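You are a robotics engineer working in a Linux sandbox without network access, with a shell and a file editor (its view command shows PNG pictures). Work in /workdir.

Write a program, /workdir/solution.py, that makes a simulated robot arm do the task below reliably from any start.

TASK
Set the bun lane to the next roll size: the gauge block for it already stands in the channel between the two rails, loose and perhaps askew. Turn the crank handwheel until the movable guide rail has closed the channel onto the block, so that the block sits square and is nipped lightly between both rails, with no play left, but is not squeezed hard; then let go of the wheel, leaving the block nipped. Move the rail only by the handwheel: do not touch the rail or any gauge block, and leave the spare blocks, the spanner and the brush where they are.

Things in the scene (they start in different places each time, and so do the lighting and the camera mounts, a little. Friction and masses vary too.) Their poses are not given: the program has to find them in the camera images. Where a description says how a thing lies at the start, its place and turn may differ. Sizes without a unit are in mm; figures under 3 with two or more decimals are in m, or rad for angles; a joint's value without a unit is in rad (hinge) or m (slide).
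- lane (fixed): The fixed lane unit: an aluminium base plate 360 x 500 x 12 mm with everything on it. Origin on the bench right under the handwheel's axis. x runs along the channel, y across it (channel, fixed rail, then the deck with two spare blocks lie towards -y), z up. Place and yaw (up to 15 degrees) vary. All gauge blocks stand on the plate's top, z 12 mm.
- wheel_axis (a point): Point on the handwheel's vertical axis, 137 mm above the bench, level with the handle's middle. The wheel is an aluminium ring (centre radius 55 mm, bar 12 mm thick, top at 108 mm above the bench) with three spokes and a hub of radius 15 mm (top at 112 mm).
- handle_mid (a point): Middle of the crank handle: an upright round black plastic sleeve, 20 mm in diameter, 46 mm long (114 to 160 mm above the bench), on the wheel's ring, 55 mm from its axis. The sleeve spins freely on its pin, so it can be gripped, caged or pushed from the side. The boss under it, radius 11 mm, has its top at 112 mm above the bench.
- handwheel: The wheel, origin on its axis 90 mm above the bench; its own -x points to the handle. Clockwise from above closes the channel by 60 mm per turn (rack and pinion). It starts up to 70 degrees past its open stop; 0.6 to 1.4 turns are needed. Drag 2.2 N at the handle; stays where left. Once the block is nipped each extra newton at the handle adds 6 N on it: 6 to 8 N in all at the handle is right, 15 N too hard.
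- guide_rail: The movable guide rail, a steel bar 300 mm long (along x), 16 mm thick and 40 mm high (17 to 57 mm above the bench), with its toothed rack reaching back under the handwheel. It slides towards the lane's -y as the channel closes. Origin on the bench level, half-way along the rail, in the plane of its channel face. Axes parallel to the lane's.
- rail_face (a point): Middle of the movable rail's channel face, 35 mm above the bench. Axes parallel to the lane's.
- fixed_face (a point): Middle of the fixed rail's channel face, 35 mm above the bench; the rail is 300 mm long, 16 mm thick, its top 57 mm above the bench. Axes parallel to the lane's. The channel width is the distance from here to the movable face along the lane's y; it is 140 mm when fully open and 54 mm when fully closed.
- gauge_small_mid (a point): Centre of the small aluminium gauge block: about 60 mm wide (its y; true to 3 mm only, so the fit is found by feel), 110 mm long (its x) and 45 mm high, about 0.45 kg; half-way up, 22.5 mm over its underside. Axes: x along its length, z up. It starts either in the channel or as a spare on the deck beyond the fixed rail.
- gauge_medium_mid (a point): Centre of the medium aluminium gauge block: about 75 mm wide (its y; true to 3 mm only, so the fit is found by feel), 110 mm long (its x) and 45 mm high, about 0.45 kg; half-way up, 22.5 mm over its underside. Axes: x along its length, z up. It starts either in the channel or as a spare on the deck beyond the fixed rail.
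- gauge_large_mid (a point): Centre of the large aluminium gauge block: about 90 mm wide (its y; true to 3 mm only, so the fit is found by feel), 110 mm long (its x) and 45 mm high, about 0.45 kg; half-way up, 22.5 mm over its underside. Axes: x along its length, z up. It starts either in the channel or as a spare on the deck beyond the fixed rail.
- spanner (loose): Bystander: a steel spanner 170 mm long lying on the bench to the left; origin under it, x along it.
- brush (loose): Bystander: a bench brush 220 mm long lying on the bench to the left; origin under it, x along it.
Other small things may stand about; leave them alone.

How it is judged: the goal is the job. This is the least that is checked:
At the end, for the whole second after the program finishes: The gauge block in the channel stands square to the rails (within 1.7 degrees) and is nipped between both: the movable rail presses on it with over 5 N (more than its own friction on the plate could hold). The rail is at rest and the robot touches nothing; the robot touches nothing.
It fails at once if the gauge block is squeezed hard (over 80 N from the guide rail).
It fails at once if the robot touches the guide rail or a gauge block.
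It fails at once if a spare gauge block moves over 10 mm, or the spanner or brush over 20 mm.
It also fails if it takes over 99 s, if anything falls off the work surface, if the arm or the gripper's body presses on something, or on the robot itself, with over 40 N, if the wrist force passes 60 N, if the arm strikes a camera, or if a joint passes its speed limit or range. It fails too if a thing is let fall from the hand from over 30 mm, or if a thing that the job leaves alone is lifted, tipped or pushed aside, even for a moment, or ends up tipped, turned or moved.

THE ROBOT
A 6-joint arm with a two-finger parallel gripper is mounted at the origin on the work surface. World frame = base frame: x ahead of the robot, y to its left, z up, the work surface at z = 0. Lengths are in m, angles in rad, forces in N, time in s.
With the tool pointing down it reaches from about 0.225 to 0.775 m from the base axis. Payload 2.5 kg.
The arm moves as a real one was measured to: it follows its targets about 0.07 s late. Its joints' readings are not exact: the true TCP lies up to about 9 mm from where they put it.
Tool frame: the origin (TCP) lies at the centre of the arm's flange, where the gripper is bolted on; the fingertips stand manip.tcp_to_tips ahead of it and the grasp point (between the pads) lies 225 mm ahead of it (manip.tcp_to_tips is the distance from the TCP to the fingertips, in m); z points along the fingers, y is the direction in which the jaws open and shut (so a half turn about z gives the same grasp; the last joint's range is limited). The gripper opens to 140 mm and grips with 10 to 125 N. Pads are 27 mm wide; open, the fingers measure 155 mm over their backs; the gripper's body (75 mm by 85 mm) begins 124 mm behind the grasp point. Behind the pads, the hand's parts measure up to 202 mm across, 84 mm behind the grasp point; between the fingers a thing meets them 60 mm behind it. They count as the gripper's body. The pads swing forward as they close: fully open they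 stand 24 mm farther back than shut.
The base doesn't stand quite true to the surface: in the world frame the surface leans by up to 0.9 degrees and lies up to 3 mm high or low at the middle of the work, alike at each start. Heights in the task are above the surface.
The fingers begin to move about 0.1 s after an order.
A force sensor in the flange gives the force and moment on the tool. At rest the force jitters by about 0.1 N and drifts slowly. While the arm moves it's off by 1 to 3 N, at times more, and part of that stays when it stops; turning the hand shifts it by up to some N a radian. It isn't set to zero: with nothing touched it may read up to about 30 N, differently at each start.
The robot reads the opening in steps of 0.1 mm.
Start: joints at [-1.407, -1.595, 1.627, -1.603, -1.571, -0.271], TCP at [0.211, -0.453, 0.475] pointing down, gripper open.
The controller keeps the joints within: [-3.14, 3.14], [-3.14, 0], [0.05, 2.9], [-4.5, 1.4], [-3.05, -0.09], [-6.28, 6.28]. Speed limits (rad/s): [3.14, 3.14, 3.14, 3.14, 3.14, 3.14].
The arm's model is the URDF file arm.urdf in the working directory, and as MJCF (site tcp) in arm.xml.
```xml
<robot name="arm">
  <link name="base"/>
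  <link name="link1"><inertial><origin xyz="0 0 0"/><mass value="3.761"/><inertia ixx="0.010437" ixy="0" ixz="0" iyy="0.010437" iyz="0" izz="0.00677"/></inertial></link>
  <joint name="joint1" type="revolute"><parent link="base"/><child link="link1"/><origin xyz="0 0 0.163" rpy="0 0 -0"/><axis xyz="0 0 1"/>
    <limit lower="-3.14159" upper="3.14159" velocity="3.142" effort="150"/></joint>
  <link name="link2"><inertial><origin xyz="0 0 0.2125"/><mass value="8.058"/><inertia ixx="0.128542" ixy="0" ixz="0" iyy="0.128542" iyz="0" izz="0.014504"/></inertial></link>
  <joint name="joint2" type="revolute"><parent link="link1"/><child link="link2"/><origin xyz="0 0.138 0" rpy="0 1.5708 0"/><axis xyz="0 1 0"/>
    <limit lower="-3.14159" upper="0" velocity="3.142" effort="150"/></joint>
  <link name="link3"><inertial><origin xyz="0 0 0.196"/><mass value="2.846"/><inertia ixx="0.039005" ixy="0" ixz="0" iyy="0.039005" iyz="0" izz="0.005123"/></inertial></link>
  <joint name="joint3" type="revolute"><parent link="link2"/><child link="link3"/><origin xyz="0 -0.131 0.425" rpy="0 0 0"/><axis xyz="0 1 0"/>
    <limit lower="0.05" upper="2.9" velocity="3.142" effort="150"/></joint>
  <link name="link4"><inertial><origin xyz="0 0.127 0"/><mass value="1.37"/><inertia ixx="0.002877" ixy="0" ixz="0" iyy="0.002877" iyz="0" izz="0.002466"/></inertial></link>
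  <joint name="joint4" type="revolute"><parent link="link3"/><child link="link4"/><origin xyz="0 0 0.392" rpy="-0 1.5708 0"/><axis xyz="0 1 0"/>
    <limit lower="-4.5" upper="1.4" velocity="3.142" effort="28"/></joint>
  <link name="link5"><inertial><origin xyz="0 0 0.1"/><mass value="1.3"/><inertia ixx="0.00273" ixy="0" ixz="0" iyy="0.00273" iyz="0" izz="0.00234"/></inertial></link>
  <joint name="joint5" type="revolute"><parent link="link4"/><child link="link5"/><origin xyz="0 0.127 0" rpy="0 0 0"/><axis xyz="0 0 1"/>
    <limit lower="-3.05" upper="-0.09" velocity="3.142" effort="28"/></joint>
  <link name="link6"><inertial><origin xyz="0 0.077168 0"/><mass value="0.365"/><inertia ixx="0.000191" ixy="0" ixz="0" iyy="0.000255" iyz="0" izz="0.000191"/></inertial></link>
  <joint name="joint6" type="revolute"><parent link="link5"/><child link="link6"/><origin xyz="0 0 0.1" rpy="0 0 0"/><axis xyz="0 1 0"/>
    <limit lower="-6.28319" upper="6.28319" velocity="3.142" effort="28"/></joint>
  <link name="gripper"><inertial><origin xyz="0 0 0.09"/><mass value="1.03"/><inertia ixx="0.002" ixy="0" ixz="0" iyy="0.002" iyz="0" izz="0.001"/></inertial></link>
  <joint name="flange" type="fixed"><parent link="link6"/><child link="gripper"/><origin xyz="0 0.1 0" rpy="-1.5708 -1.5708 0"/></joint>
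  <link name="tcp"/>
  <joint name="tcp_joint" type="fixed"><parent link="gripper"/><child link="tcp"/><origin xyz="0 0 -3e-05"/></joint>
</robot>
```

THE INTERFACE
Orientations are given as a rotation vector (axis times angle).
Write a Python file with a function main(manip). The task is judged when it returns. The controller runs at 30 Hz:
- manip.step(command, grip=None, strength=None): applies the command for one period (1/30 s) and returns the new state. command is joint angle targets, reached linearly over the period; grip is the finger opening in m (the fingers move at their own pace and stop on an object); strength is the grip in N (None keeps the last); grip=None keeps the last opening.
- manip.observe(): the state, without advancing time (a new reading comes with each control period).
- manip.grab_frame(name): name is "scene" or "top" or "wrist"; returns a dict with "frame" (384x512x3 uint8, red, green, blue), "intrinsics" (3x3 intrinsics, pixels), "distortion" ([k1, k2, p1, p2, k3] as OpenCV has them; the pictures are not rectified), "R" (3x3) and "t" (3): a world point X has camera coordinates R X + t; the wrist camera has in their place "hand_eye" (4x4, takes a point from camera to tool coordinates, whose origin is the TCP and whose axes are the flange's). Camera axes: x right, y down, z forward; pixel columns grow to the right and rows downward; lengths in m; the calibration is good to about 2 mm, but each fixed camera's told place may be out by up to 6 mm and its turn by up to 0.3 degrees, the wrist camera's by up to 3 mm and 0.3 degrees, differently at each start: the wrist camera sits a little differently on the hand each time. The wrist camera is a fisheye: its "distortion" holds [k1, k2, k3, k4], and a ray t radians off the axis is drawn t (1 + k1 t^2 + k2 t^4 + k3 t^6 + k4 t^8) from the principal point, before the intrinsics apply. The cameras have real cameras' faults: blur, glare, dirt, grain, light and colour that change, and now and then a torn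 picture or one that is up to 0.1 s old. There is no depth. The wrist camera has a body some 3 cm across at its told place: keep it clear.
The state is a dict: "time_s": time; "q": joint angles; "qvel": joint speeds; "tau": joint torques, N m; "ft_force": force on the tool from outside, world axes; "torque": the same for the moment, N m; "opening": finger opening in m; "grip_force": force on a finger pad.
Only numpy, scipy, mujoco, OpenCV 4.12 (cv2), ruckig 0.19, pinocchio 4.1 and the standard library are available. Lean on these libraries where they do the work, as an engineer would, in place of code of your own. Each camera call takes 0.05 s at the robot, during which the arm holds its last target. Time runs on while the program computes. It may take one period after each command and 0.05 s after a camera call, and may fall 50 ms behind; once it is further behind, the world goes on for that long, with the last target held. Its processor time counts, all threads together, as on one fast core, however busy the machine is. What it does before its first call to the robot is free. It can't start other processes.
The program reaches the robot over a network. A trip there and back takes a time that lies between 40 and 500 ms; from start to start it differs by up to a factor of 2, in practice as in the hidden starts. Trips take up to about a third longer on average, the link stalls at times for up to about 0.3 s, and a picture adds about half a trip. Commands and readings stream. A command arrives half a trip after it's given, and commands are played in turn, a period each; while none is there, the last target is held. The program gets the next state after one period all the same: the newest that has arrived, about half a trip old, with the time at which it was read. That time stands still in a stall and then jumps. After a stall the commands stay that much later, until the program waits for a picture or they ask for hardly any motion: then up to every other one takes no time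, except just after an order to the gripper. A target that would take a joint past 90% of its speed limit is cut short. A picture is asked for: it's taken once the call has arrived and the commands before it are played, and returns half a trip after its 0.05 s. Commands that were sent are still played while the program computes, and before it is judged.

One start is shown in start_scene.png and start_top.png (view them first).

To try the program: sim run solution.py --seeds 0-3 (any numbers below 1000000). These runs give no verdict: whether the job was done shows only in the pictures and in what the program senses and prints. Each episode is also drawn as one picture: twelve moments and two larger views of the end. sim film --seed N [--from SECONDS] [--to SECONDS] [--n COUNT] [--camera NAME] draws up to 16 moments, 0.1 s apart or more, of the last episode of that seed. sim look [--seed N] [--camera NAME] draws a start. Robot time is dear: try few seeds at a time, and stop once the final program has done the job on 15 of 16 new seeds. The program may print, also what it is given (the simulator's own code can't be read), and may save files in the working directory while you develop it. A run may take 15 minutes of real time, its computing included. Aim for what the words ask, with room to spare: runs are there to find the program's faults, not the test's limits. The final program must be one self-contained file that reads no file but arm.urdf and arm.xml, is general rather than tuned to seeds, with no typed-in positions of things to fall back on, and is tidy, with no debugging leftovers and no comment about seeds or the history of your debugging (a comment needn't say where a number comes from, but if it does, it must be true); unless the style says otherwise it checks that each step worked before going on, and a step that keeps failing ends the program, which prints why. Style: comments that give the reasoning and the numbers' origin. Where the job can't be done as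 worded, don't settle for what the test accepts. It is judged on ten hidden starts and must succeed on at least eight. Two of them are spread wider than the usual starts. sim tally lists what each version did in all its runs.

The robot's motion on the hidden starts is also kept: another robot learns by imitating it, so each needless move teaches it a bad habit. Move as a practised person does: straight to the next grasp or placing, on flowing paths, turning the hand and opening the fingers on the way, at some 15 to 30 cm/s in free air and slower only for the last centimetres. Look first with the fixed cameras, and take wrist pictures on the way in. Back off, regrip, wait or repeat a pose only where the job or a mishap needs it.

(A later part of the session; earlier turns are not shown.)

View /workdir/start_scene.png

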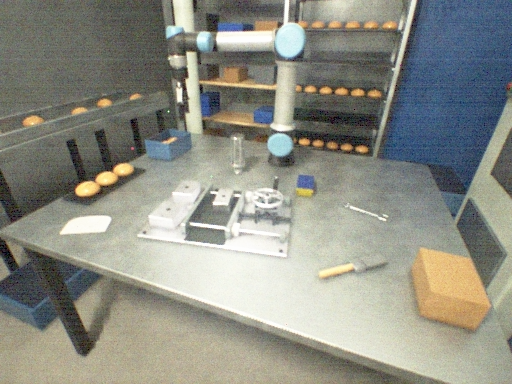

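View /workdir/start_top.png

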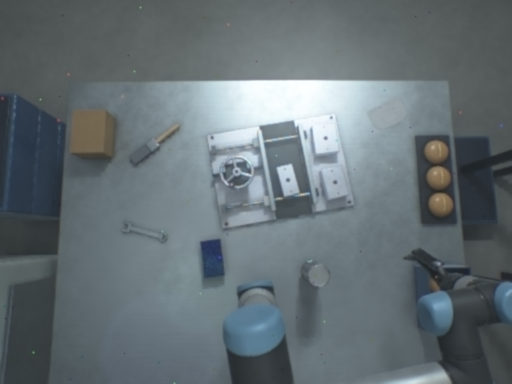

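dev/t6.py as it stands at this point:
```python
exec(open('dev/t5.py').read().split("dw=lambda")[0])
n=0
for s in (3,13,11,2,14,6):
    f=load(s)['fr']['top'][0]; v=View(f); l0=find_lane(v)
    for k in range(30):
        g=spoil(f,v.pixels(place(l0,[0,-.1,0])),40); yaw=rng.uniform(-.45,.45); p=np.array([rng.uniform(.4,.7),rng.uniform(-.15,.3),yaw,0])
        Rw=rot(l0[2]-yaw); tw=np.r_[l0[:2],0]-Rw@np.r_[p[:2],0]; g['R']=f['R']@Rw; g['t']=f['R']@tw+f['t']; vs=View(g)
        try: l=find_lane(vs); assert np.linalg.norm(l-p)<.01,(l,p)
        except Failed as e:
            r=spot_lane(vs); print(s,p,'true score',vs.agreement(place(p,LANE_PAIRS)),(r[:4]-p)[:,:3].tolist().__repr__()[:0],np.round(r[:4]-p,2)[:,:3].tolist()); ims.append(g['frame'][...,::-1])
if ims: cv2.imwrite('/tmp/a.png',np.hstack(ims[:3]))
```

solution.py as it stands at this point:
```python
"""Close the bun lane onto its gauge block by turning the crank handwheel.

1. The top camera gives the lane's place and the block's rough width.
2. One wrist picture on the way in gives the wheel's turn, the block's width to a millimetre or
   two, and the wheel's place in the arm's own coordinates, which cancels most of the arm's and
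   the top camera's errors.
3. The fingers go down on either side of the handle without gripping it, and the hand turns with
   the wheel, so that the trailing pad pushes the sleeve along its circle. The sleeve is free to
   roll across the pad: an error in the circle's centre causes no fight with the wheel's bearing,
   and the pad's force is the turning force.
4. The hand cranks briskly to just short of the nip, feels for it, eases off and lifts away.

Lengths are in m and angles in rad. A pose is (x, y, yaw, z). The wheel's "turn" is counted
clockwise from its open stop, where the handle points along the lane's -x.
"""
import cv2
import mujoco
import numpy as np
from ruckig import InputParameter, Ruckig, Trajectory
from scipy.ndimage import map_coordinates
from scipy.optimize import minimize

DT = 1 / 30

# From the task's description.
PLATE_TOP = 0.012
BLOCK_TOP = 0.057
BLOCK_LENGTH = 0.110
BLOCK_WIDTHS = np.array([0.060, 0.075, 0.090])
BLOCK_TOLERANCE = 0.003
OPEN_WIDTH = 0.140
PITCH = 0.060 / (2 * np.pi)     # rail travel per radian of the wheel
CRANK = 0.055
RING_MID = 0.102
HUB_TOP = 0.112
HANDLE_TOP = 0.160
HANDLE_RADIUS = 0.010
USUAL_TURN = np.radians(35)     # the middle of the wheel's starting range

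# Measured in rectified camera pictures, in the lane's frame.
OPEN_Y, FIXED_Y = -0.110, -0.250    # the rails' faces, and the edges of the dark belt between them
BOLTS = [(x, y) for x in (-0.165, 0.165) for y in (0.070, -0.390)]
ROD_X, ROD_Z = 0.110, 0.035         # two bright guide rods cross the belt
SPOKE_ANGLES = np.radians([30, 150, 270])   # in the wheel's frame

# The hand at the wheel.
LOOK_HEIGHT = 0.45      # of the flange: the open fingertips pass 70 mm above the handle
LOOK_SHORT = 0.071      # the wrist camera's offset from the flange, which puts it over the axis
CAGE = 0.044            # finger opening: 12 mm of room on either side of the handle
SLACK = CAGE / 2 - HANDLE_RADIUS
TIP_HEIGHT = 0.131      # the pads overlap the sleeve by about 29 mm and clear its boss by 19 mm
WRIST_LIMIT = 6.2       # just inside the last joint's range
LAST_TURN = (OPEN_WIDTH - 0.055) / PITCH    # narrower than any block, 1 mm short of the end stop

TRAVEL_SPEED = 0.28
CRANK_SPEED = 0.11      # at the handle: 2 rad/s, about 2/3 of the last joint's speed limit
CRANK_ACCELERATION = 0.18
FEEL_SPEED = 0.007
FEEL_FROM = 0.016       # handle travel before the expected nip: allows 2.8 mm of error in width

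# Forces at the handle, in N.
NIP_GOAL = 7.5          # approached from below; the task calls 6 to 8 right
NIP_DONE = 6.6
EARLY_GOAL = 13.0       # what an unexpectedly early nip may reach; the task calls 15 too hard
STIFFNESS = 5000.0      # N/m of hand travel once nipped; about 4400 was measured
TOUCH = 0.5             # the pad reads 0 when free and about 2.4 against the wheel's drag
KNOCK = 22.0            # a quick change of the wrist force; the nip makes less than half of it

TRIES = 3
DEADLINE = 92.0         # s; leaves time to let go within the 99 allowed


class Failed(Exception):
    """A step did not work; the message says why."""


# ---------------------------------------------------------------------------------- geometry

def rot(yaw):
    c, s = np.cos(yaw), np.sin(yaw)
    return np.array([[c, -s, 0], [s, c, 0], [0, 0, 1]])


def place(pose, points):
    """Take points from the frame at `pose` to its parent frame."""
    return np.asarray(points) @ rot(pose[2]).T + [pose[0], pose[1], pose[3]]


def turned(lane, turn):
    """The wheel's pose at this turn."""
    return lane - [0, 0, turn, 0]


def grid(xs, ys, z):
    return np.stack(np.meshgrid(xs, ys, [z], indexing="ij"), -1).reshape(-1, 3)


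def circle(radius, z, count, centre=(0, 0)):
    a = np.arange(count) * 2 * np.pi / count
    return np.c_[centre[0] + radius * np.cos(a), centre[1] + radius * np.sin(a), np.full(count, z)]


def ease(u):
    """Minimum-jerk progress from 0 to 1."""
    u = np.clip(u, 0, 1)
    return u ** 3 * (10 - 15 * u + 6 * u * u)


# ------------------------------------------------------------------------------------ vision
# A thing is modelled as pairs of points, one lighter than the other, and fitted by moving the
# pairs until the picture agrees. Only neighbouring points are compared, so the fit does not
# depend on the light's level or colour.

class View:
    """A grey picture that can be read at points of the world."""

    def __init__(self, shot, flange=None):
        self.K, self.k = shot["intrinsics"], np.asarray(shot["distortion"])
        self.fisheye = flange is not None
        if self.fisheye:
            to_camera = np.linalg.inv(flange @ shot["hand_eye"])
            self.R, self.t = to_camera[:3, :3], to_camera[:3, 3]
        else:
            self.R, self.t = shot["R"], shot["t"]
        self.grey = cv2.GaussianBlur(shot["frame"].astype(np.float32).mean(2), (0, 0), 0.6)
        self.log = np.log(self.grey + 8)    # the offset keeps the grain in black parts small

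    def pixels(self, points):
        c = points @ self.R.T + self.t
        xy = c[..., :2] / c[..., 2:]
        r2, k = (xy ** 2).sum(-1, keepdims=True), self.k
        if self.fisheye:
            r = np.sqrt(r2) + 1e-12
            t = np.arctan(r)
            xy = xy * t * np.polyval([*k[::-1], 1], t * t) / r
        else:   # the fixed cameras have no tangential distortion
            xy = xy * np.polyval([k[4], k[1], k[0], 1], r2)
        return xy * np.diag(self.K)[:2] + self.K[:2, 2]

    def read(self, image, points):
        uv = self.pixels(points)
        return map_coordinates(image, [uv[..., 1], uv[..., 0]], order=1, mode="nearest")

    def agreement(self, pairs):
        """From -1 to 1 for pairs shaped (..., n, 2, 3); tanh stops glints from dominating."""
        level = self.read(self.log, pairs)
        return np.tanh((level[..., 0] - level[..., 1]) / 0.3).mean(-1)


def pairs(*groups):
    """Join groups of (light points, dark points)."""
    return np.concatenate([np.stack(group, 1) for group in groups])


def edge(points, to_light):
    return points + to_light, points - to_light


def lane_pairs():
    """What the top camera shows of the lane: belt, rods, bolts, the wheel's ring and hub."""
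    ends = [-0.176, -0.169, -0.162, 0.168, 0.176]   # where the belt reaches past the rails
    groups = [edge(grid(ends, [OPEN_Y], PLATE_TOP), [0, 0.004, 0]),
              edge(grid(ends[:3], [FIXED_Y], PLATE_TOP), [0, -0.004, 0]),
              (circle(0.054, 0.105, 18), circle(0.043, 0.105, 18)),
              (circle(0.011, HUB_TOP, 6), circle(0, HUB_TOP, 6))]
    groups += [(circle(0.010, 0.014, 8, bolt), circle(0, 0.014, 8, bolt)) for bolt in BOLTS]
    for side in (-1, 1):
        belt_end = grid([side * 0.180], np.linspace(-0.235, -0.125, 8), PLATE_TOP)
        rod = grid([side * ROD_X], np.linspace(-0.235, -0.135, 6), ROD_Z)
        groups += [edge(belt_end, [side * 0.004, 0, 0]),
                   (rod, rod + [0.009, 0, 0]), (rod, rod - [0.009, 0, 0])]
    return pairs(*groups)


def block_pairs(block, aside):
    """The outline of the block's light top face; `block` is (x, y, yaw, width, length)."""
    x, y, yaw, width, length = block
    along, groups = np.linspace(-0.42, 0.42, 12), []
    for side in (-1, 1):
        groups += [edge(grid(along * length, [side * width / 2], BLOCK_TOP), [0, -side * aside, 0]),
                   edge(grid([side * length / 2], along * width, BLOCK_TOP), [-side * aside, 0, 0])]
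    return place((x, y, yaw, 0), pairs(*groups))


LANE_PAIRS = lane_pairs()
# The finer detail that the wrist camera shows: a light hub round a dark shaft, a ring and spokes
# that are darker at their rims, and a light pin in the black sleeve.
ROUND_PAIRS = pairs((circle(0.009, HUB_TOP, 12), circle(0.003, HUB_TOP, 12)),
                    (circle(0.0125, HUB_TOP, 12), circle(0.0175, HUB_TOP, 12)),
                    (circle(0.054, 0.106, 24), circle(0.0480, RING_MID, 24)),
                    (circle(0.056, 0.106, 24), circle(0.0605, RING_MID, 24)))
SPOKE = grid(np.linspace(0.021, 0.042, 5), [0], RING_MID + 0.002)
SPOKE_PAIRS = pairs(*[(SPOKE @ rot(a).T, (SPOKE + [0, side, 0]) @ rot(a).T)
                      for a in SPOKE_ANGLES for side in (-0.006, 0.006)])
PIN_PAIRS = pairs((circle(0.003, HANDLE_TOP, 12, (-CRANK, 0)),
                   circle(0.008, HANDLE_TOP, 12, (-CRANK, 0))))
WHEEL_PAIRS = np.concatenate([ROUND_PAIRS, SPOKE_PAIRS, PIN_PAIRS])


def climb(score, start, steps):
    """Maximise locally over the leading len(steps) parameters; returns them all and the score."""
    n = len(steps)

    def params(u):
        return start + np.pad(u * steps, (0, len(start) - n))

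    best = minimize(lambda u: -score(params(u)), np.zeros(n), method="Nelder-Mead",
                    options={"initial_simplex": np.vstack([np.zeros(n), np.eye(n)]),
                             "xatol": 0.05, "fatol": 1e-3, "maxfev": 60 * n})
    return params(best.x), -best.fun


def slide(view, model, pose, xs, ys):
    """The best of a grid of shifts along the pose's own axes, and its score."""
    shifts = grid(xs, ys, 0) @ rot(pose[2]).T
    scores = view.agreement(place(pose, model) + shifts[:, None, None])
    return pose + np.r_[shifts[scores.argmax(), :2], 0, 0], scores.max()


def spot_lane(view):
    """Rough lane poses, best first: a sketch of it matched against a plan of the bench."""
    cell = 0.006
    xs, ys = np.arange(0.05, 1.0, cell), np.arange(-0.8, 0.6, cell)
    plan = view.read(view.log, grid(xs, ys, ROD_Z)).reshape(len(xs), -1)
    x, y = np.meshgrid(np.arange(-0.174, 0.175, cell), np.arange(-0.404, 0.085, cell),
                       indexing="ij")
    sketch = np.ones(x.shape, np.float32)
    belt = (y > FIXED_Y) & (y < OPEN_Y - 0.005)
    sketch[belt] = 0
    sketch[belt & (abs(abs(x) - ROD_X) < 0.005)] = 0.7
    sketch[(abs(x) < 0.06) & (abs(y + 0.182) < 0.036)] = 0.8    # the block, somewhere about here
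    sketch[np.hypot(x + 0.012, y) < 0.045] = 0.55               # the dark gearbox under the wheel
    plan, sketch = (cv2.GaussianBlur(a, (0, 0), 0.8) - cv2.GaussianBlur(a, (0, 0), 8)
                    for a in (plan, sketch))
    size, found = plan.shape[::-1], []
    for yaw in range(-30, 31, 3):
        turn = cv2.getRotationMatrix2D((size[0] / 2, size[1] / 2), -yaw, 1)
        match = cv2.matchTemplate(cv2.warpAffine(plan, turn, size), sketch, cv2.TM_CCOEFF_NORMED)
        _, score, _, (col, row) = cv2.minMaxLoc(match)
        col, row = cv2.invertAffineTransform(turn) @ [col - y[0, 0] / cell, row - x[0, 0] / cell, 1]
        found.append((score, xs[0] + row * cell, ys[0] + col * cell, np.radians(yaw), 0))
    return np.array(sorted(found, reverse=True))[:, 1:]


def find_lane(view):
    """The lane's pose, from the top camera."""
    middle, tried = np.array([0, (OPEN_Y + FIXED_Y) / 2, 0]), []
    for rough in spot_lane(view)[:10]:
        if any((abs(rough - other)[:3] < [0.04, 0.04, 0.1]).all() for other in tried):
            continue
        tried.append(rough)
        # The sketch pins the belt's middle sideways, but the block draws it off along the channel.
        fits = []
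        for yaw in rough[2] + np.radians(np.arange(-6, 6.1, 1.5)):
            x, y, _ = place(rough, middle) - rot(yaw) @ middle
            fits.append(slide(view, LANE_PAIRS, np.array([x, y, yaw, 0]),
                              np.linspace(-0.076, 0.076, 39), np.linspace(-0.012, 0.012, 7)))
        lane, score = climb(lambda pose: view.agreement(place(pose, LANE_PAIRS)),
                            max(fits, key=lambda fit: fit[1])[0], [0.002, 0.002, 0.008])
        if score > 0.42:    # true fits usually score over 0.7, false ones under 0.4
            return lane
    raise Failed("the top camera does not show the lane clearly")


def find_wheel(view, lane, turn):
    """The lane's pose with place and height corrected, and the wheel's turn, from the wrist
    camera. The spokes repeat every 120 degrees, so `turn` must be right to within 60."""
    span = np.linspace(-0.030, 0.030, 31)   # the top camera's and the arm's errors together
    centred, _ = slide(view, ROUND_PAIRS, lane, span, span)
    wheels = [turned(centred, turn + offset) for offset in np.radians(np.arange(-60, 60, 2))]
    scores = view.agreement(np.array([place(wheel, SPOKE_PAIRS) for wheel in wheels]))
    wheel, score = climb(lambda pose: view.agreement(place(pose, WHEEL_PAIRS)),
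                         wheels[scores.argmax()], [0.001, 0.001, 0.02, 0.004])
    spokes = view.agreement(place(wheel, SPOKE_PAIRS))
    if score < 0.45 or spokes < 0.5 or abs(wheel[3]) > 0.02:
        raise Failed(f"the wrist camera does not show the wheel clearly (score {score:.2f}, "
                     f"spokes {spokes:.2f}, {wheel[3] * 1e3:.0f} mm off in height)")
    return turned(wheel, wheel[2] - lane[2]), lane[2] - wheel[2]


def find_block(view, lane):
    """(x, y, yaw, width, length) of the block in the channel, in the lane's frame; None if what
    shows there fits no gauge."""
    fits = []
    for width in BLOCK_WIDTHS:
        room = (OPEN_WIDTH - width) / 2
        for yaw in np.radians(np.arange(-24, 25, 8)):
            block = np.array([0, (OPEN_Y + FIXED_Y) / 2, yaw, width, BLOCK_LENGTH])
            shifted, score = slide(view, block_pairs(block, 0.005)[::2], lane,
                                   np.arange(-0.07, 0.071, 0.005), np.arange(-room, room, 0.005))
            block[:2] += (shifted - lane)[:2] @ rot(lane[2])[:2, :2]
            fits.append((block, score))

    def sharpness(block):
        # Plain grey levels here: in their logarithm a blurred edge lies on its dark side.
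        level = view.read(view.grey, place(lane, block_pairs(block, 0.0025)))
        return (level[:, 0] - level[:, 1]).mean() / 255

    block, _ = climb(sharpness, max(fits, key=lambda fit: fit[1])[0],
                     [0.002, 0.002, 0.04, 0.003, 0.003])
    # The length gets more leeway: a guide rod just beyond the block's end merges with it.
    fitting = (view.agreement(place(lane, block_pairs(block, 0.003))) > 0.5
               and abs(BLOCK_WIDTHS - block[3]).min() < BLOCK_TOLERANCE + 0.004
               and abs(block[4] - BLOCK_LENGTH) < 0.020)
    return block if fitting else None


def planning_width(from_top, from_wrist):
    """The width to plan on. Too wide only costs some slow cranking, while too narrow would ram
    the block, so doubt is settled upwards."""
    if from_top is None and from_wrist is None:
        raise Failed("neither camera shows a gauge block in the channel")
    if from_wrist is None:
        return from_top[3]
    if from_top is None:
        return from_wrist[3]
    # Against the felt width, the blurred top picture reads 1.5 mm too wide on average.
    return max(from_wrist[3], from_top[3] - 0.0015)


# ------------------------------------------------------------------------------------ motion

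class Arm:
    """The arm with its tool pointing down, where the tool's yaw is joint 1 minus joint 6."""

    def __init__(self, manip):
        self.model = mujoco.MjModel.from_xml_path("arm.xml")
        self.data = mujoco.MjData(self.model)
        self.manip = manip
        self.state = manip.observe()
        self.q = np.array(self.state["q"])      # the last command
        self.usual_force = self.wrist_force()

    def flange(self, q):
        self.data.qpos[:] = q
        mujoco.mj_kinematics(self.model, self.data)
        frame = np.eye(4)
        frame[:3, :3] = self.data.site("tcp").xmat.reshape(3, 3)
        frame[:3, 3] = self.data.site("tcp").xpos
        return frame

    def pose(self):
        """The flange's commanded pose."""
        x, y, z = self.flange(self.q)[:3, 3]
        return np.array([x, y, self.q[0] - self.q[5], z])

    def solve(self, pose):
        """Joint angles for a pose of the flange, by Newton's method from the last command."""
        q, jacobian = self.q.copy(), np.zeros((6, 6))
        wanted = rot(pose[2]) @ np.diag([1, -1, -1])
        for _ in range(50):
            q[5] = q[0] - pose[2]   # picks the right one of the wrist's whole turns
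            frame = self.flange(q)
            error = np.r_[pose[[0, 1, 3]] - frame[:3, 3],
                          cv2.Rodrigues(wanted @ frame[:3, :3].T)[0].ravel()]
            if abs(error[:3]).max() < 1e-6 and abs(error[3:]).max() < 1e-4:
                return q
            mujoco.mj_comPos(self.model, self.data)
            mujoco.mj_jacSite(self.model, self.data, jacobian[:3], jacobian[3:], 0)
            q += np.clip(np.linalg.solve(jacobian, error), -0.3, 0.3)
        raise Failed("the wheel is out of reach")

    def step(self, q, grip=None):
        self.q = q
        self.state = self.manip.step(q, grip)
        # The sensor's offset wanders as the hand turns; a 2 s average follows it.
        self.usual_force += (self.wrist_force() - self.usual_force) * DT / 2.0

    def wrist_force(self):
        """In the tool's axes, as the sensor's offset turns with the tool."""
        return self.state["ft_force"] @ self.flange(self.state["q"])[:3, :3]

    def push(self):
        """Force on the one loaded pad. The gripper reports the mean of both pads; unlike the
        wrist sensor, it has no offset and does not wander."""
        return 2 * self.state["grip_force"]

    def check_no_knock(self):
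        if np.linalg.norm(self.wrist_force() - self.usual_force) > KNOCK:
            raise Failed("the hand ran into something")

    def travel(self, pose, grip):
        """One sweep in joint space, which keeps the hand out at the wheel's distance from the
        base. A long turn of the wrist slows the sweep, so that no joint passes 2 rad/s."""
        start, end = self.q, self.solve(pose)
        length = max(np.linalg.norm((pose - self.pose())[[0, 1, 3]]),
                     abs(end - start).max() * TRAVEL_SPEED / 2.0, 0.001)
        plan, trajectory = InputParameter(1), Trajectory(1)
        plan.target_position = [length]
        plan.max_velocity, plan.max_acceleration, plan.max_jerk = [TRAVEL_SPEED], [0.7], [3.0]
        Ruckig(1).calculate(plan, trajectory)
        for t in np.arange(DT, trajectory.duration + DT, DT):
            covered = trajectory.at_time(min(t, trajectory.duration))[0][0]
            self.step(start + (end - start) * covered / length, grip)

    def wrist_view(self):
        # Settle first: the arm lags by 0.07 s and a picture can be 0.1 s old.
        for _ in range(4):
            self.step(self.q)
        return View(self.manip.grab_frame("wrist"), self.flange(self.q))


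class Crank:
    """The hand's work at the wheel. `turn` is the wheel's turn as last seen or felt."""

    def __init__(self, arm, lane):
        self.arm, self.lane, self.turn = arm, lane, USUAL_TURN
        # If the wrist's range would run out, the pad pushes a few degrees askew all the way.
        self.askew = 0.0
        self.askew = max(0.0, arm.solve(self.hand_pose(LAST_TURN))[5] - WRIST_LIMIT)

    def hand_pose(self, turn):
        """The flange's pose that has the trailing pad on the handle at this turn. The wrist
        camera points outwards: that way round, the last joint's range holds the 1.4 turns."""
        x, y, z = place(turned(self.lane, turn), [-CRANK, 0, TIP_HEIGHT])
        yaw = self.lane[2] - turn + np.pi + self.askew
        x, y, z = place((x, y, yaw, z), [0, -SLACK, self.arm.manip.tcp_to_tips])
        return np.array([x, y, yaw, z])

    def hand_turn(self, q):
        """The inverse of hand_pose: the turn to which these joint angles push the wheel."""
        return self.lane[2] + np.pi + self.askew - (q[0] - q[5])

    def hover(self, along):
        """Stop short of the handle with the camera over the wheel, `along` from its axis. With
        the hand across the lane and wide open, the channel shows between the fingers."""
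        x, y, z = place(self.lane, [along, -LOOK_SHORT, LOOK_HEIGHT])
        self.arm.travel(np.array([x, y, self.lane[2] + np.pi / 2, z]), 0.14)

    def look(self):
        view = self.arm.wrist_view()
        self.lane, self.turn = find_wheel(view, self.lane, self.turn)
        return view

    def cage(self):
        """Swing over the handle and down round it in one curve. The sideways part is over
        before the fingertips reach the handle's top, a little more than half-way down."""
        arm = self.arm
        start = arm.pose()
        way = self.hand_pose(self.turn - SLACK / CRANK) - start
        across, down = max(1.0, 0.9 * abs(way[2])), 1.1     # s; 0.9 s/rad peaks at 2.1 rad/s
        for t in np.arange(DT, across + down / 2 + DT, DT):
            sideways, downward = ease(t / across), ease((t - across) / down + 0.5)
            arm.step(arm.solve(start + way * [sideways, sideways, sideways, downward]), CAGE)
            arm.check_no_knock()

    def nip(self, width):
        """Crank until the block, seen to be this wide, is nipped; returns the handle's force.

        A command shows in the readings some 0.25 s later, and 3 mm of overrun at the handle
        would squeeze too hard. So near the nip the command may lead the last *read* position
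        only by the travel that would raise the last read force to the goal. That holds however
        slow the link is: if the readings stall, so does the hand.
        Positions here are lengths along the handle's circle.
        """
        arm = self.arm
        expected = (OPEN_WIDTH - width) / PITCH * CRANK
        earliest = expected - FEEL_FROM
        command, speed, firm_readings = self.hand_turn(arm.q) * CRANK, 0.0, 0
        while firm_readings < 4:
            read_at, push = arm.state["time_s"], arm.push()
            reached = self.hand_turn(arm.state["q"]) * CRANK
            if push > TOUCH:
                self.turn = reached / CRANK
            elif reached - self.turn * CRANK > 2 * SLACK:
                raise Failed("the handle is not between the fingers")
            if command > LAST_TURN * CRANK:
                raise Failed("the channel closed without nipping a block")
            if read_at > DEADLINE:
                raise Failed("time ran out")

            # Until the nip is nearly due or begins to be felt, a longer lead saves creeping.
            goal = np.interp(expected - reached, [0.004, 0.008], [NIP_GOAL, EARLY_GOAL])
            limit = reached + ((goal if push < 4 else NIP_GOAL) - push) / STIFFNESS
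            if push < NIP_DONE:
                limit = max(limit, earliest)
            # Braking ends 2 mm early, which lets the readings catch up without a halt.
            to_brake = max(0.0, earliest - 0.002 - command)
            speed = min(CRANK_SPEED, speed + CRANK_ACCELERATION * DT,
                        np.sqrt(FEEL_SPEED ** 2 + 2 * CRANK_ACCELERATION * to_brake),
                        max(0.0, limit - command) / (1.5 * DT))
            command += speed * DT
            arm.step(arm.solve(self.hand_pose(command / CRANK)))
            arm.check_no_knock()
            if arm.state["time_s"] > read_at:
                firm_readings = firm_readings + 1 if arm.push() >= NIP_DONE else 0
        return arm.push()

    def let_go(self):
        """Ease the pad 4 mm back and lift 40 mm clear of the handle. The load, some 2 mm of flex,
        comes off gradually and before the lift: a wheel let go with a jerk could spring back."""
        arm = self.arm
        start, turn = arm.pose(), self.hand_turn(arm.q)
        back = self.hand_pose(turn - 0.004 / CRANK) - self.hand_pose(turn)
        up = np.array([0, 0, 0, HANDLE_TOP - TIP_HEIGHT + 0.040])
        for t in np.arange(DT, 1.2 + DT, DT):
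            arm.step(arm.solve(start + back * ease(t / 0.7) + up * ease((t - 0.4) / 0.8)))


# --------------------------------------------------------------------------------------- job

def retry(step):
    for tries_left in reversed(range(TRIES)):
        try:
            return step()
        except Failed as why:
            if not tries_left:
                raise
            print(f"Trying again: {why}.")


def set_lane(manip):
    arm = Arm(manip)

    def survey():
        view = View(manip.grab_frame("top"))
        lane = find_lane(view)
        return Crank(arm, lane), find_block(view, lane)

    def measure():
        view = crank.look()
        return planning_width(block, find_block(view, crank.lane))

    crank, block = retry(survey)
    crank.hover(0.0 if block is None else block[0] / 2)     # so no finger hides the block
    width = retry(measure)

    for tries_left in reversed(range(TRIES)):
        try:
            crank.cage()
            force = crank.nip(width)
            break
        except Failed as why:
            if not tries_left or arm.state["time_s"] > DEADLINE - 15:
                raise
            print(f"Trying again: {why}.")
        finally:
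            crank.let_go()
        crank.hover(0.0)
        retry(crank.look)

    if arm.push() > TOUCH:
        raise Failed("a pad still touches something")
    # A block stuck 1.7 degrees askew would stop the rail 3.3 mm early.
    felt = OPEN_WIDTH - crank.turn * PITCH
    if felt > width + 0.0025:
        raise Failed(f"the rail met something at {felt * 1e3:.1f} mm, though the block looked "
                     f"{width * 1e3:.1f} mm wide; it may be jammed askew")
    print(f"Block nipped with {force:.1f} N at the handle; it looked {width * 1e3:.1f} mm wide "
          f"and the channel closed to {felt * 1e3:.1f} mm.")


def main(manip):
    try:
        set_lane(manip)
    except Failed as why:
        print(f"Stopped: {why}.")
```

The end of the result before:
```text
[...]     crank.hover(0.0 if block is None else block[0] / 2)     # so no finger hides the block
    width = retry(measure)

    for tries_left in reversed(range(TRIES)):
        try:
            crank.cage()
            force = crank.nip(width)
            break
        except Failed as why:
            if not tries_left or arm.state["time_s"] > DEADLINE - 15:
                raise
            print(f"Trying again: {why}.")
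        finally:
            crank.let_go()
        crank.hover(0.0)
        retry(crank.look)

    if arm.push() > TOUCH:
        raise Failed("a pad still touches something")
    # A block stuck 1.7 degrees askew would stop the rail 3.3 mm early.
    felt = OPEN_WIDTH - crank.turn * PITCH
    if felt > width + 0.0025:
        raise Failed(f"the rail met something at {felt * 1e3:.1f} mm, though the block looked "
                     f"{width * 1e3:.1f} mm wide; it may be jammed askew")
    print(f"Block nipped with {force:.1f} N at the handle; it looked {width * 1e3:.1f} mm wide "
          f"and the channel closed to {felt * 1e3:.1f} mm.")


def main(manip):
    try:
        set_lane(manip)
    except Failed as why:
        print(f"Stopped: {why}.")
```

```bash
cd /workdir; python - <<'E'
s=open('solution.py').read()
def rep(a,b):
    global s
    assert s.count(a)==1,a
    s=s.replace(a,b)
rep('''        while firm_readings < 4:
''','''        free_since = np.inf     # where the pad first read no force; the wheel may coast a little
        while firm_readings < 4:
''')
rep('''                self.turn = reached / CRANK
            elif reached - self.turn * CRANK > 2 * SLACK:
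                raise''','''                self.turn, free_since = reached / CRANK, np.inf
            else:
                free_since = min(free_since, reached)
            if reached - free_since > 3 * SLACK:
                raise''')
rep('''    def agreement(self, pairs):
        """From -1 to 1 for pairs shaped (..., n, 2, 3); tanh stops glints from dominating."""
        level = self.read(self.log, pairs)''','''    def agreement(self, model):
        """From -1 to 1 for pairs shaped (..., n, 2, 3); tanh stops glints from dominating."""
        level = self.read(self.log, model)''')
rep('''        """Force on the one loaded pad. The gripper reports the mean of both pads; unlike the
        wrist sensor, it has no offset and does not wander."""''','''        """Force on the one loaded pad. Compared with the wrist sensor, the gripper reports about
        half of it, but its reading has no offset and does not wander."""''')
open('solution.py','w').write(s)
E
sim run solution.py --seeds 1000-1007
```

```text
seed 1000: ran (13.18 s, 0.82 s of it while the program computed)
  peaks (forces smoothed over 0.04 s; joint_speed as a share of its limit): {'wrist_N': 9.2, 'joint_speed': 0.63}
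  printed:
    Block nipped with 7.3 N at the handle; it looked 87.0 mm wide and the channel closed to 87.7 mm.
seed 1001: ran (14.97 s, 0.82 s of it while the program computed)
  peaks (forces smoothed over 0.04 s; joint_speed as a share of its limit): {'wrist_N': 9.52, 'joint_speed': 0.64}
  printed:
    Block nipped with 7.0 N at the handle; it looked 87.9 mm wide and the channel closed to 87.1 mm.
seed 1002: ran (16.48 s, 0.88 s of it while the program computed)
  peaks (forces smoothed over 0.04 s; joint_speed as a share of its limit): {'wrist_N': 7.55, 'joint_speed': 0.69}
  printed:
    Block nipped with 6.9 N at the handle; it looked 77.8 mm wide and the channel closed to 76.5 mm.
seed 1003: ran (16.91 s, 0.99 s of it while the program computed)
  peaks (forces smoothed over 0.04 s; joint_speed as a share of its limit): {'wrist_N': 9.26, 'joint_speed': 0.66}
  printed:
    Block nipped with 7.0 N at the handle; it looked 90.5 mm wide and the channel closed to 87.6 mm.
seed 1004: ran (18.81 s, 1.02 s of it while the program computed)
  peaks (forces smoothed over 0.04 s; joint_speed as a share of its limit): {'wrist_N': 8.82, 'joint_speed': 0.7}
  printed:
    Block nipped with 6.8 N at the handle; it looked 59.4 mm wide and the channel closed to 58.1 mm.
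seed 1005: ran (16.49 s, 0.98 s of it while the program computed)
  peaks (forces smoothed over 0.04 s; joint_speed as a share of its limit): {'wrist_N': 9.0, 'joint_speed': 0.67}
  printed:
    Block nipped with 6.9 N at the handle; it looked 89.0 mm wide and the channel closed to 88.0 mm.
seed 1006: ran (15.15 s, 0.83 s of it while the program computed)
  peaks (forces smoothed over 0.04 s; joint_speed as a share of its limit): {'wrist_N': 7.48, 'joint_speed': 0.7}
  printed:
    Block nipped with 7.0 N at the handle; it looked 77.0 mm wide and the channel closed to 76.9 mm.
seed 1007: ran (20.59 s, 0.68 s of it while the program computed)
  peaks (forces smoothed over 0.04 s; joint_speed as a share of its limit): {'wrist_N': 7.98, 'joint_speed': 0.7}
  printed:
    Block nipped with 6.8 N at the handle; it looked 59.3 mm wide and the channel closed to 57.2 mm.
seed 1000 drawn, picture: /workdir/pics/film_44_1000.png
seed 1001 drawn, picture: /workdir/pics/film_44_1001.png
seed 1002 drawn, picture: /workdir/pics/film_44_1002.png
seed 1003 drawn, picture: /workdir/pics/film_44_1003.png
seed 1004 drawn, picture: /workdir/pics/film_44_1004.png
seed 1005 drawn, picture: /workdir/pics/film_44_1005.png
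seed 1006 drawn, picture: /workdir/pics/film_44_1006.png
seed 1007 drawn, picture: /workdir/pics/film_44_1007.png
8 run
```

```bash
cd /workdir; sim run solution.py --seeds 1008-1015 | grep -v drawn; python - <<'E'
import cv2,glob,numpy as np
ims=[]
for s in range(1000,1016):
    im=cv2.imread(sorted(glob.glob(f'pics/film_*_{s}.png'))[-1])[675+60:675+330,600+130:600+490]
    im=cv2.resize(im,None,fx=1.3,fy=1.3,interpolation=cv2.INTER_CUBIC); cv2.putText(im,str(s),(5,20),0,.7,(0,0,255),2); ims.append(im)
cv2.imwrite('/tmp/a.png',np.vstack([np.hstack(ims[i:i+4]) for i in range(0,16,4)]))
E
sim tally solution.py
```

View /tmp/a.png

```text
seed 1008: ran (16.13 s, 0.55 s of it while the program computed)
  peaks (forces smoothed over 0.04 s; joint_speed as a share of its limit): {'wrist_N': 7.68, 'joint_speed': 0.68}
  printed:
    Block nipped with 7.0 N at the handle; it looked 77.9 mm wide and the channel closed to 76.4 mm.
seed 1009: ran (16.47 s, 0.5 s of it while the program computed)
  peaks (forces smoothed over 0.04 s; joint_speed as a share of its limit): {'wrist_N': 8.73, 'joint_speed': 0.64}
  printed:
    Block nipped with 7.0 N at the handle; it looked 89.8 mm wide and the channel closed to 87.8 mm.
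seed 1010: ran (16.85 s, 0.63 s of it while the program computed)
  peaks (forces smoothed over 0.04 s; joint_speed as a share of its limit): {'wrist_N': 8.69, 'joint_speed': 0.72}
  printed:
    Block nipped with 6.9 N at the handle; it looked 58.4 mm wide and the channel closed to 57.9 mm.
seed 1011: ran (14.38 s, 0.62 s of it while the program computed)
  peaks (forces smoothed over 0.04 s; joint_speed as a share of its limit): {'wrist_N': 9.22, 'joint_speed': 0.65}
  printed:
    Block nipped with 6.8 N at the handle; it looked 87.2 mm wide and the channel closed to 87.6 mm.
seed 1012: ran (15.71 s, 0.36 s of it while the program computed)
  peaks (forces smoothed over 0.04 s; joint_speed as a share of its limit): {'wrist_N': 9.23, 'joint_speed': 0.68}
  printed:
    Block nipped with 7.0 N at the handle; it looked 88.5 mm wide and the channel closed to 87.7 mm.
seed 1013: ran (16.6 s, 0.57 s of it while the program computed)
  peaks (forces smoothed over 0.04 s; joint_speed as a share of its limit): {'wrist_N': 7.85, 'joint_speed': 0.68}
  printed:
    Block nipped with 6.9 N at the handle; it looked 77.6 mm wide and the channel closed to 76.6 mm.
seed 1014: ran (14.95 s, 0.53 s of it while the program computed)
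  peaks (forces smoothed over 0.04 s; joint_speed as a share of its limit): {'wrist_N': 8.58, 'joint_speed': 0.71}
  printed:
    Block nipped with 7.0 N at the handle; it looked 57.6 mm wide and the channel closed to 58.1 mm.
seed 1015: ran (15.8 s, 0.54 s of it while the program computed)
  peaks (forces smoothed over 0.04 s; joint_speed as a share of its limit): {'wrist_N': 9.45, 'joint_speed': 0.69}
  printed:
    Block nipped with 8.3 N at the handle; it looked 56.9 mm wide and the channel closed to 58.0 mm.
8 run
version 1, dev/collect.py: 2 runs, on seeds 0-1; peak wrist force 0 N, highest fall 0 mm, largest shift of a thing to be left alone 0 mm
version 2, dev/collect.py: 18 runs, on seeds 2-19; peak wrist force 0 N, highest fall 0 mm, largest shift of a thing to be left alone 0 mm
version 3, dev/run1.py: 3 runs, on seeds 0-2; peak wrist force 4 N, highest fall 0 mm, largest shift of a thing to be left alone 0 mm
version 4, dev/run2.py: 3 runs, on seeds 0-2; peak wrist force 12 N, highest fall 0 mm, largest shift of a thing to be left alone 0 mm
version 5, dev/run3.py: 4 runs, on seeds 2-5; peak wrist force 9 N, highest fall 0 mm, largest shift of a thing to be left alone 0 mm
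version 6, dev/run4.py: 4 runs, on seeds 6,9,11,13; peak wrist force 9 N, highest fall 0 mm, largest shift of a thing to be left alone 0 mm
version 7, dev/run_miss.py: 1 runs, on seeds 16; peak wrist force 10 N, highest fall 0 mm, largest shift of a thing to be left alone 0 mm
version 8, dev/run_slow.py: 1 runs, on seeds 12; peak wrist force 9 N, highest fall 0 mm, largest shift of a thing to be left alone 0 mm
version 9, solution.py as it stands: 16 runs, on seeds 1000-1015; peak wrist force 10 N, highest fall 0 mm, largest shift of a thing to be left alone 0 mm
```

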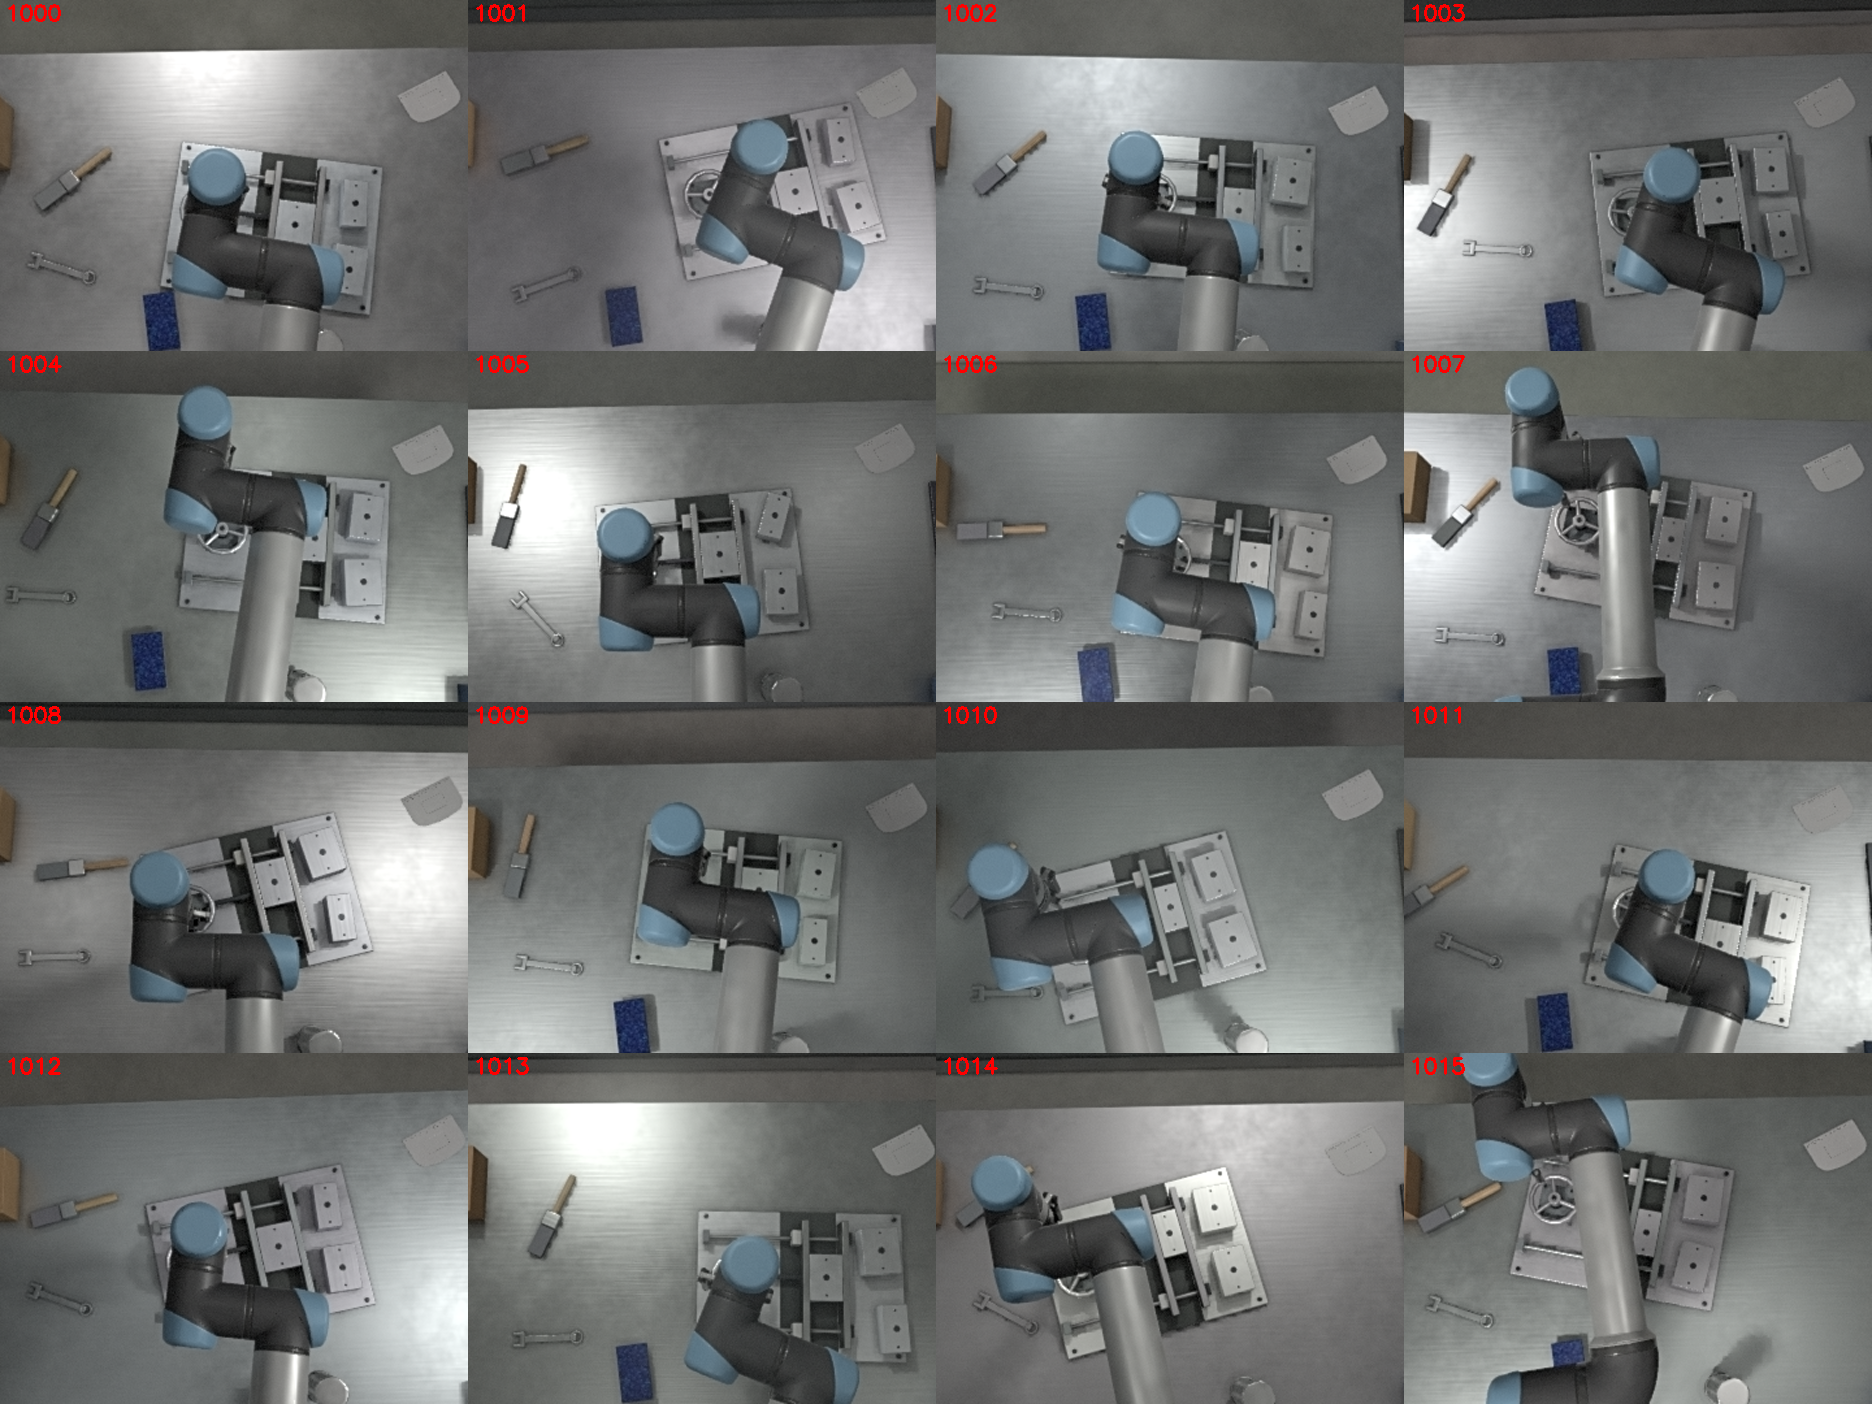

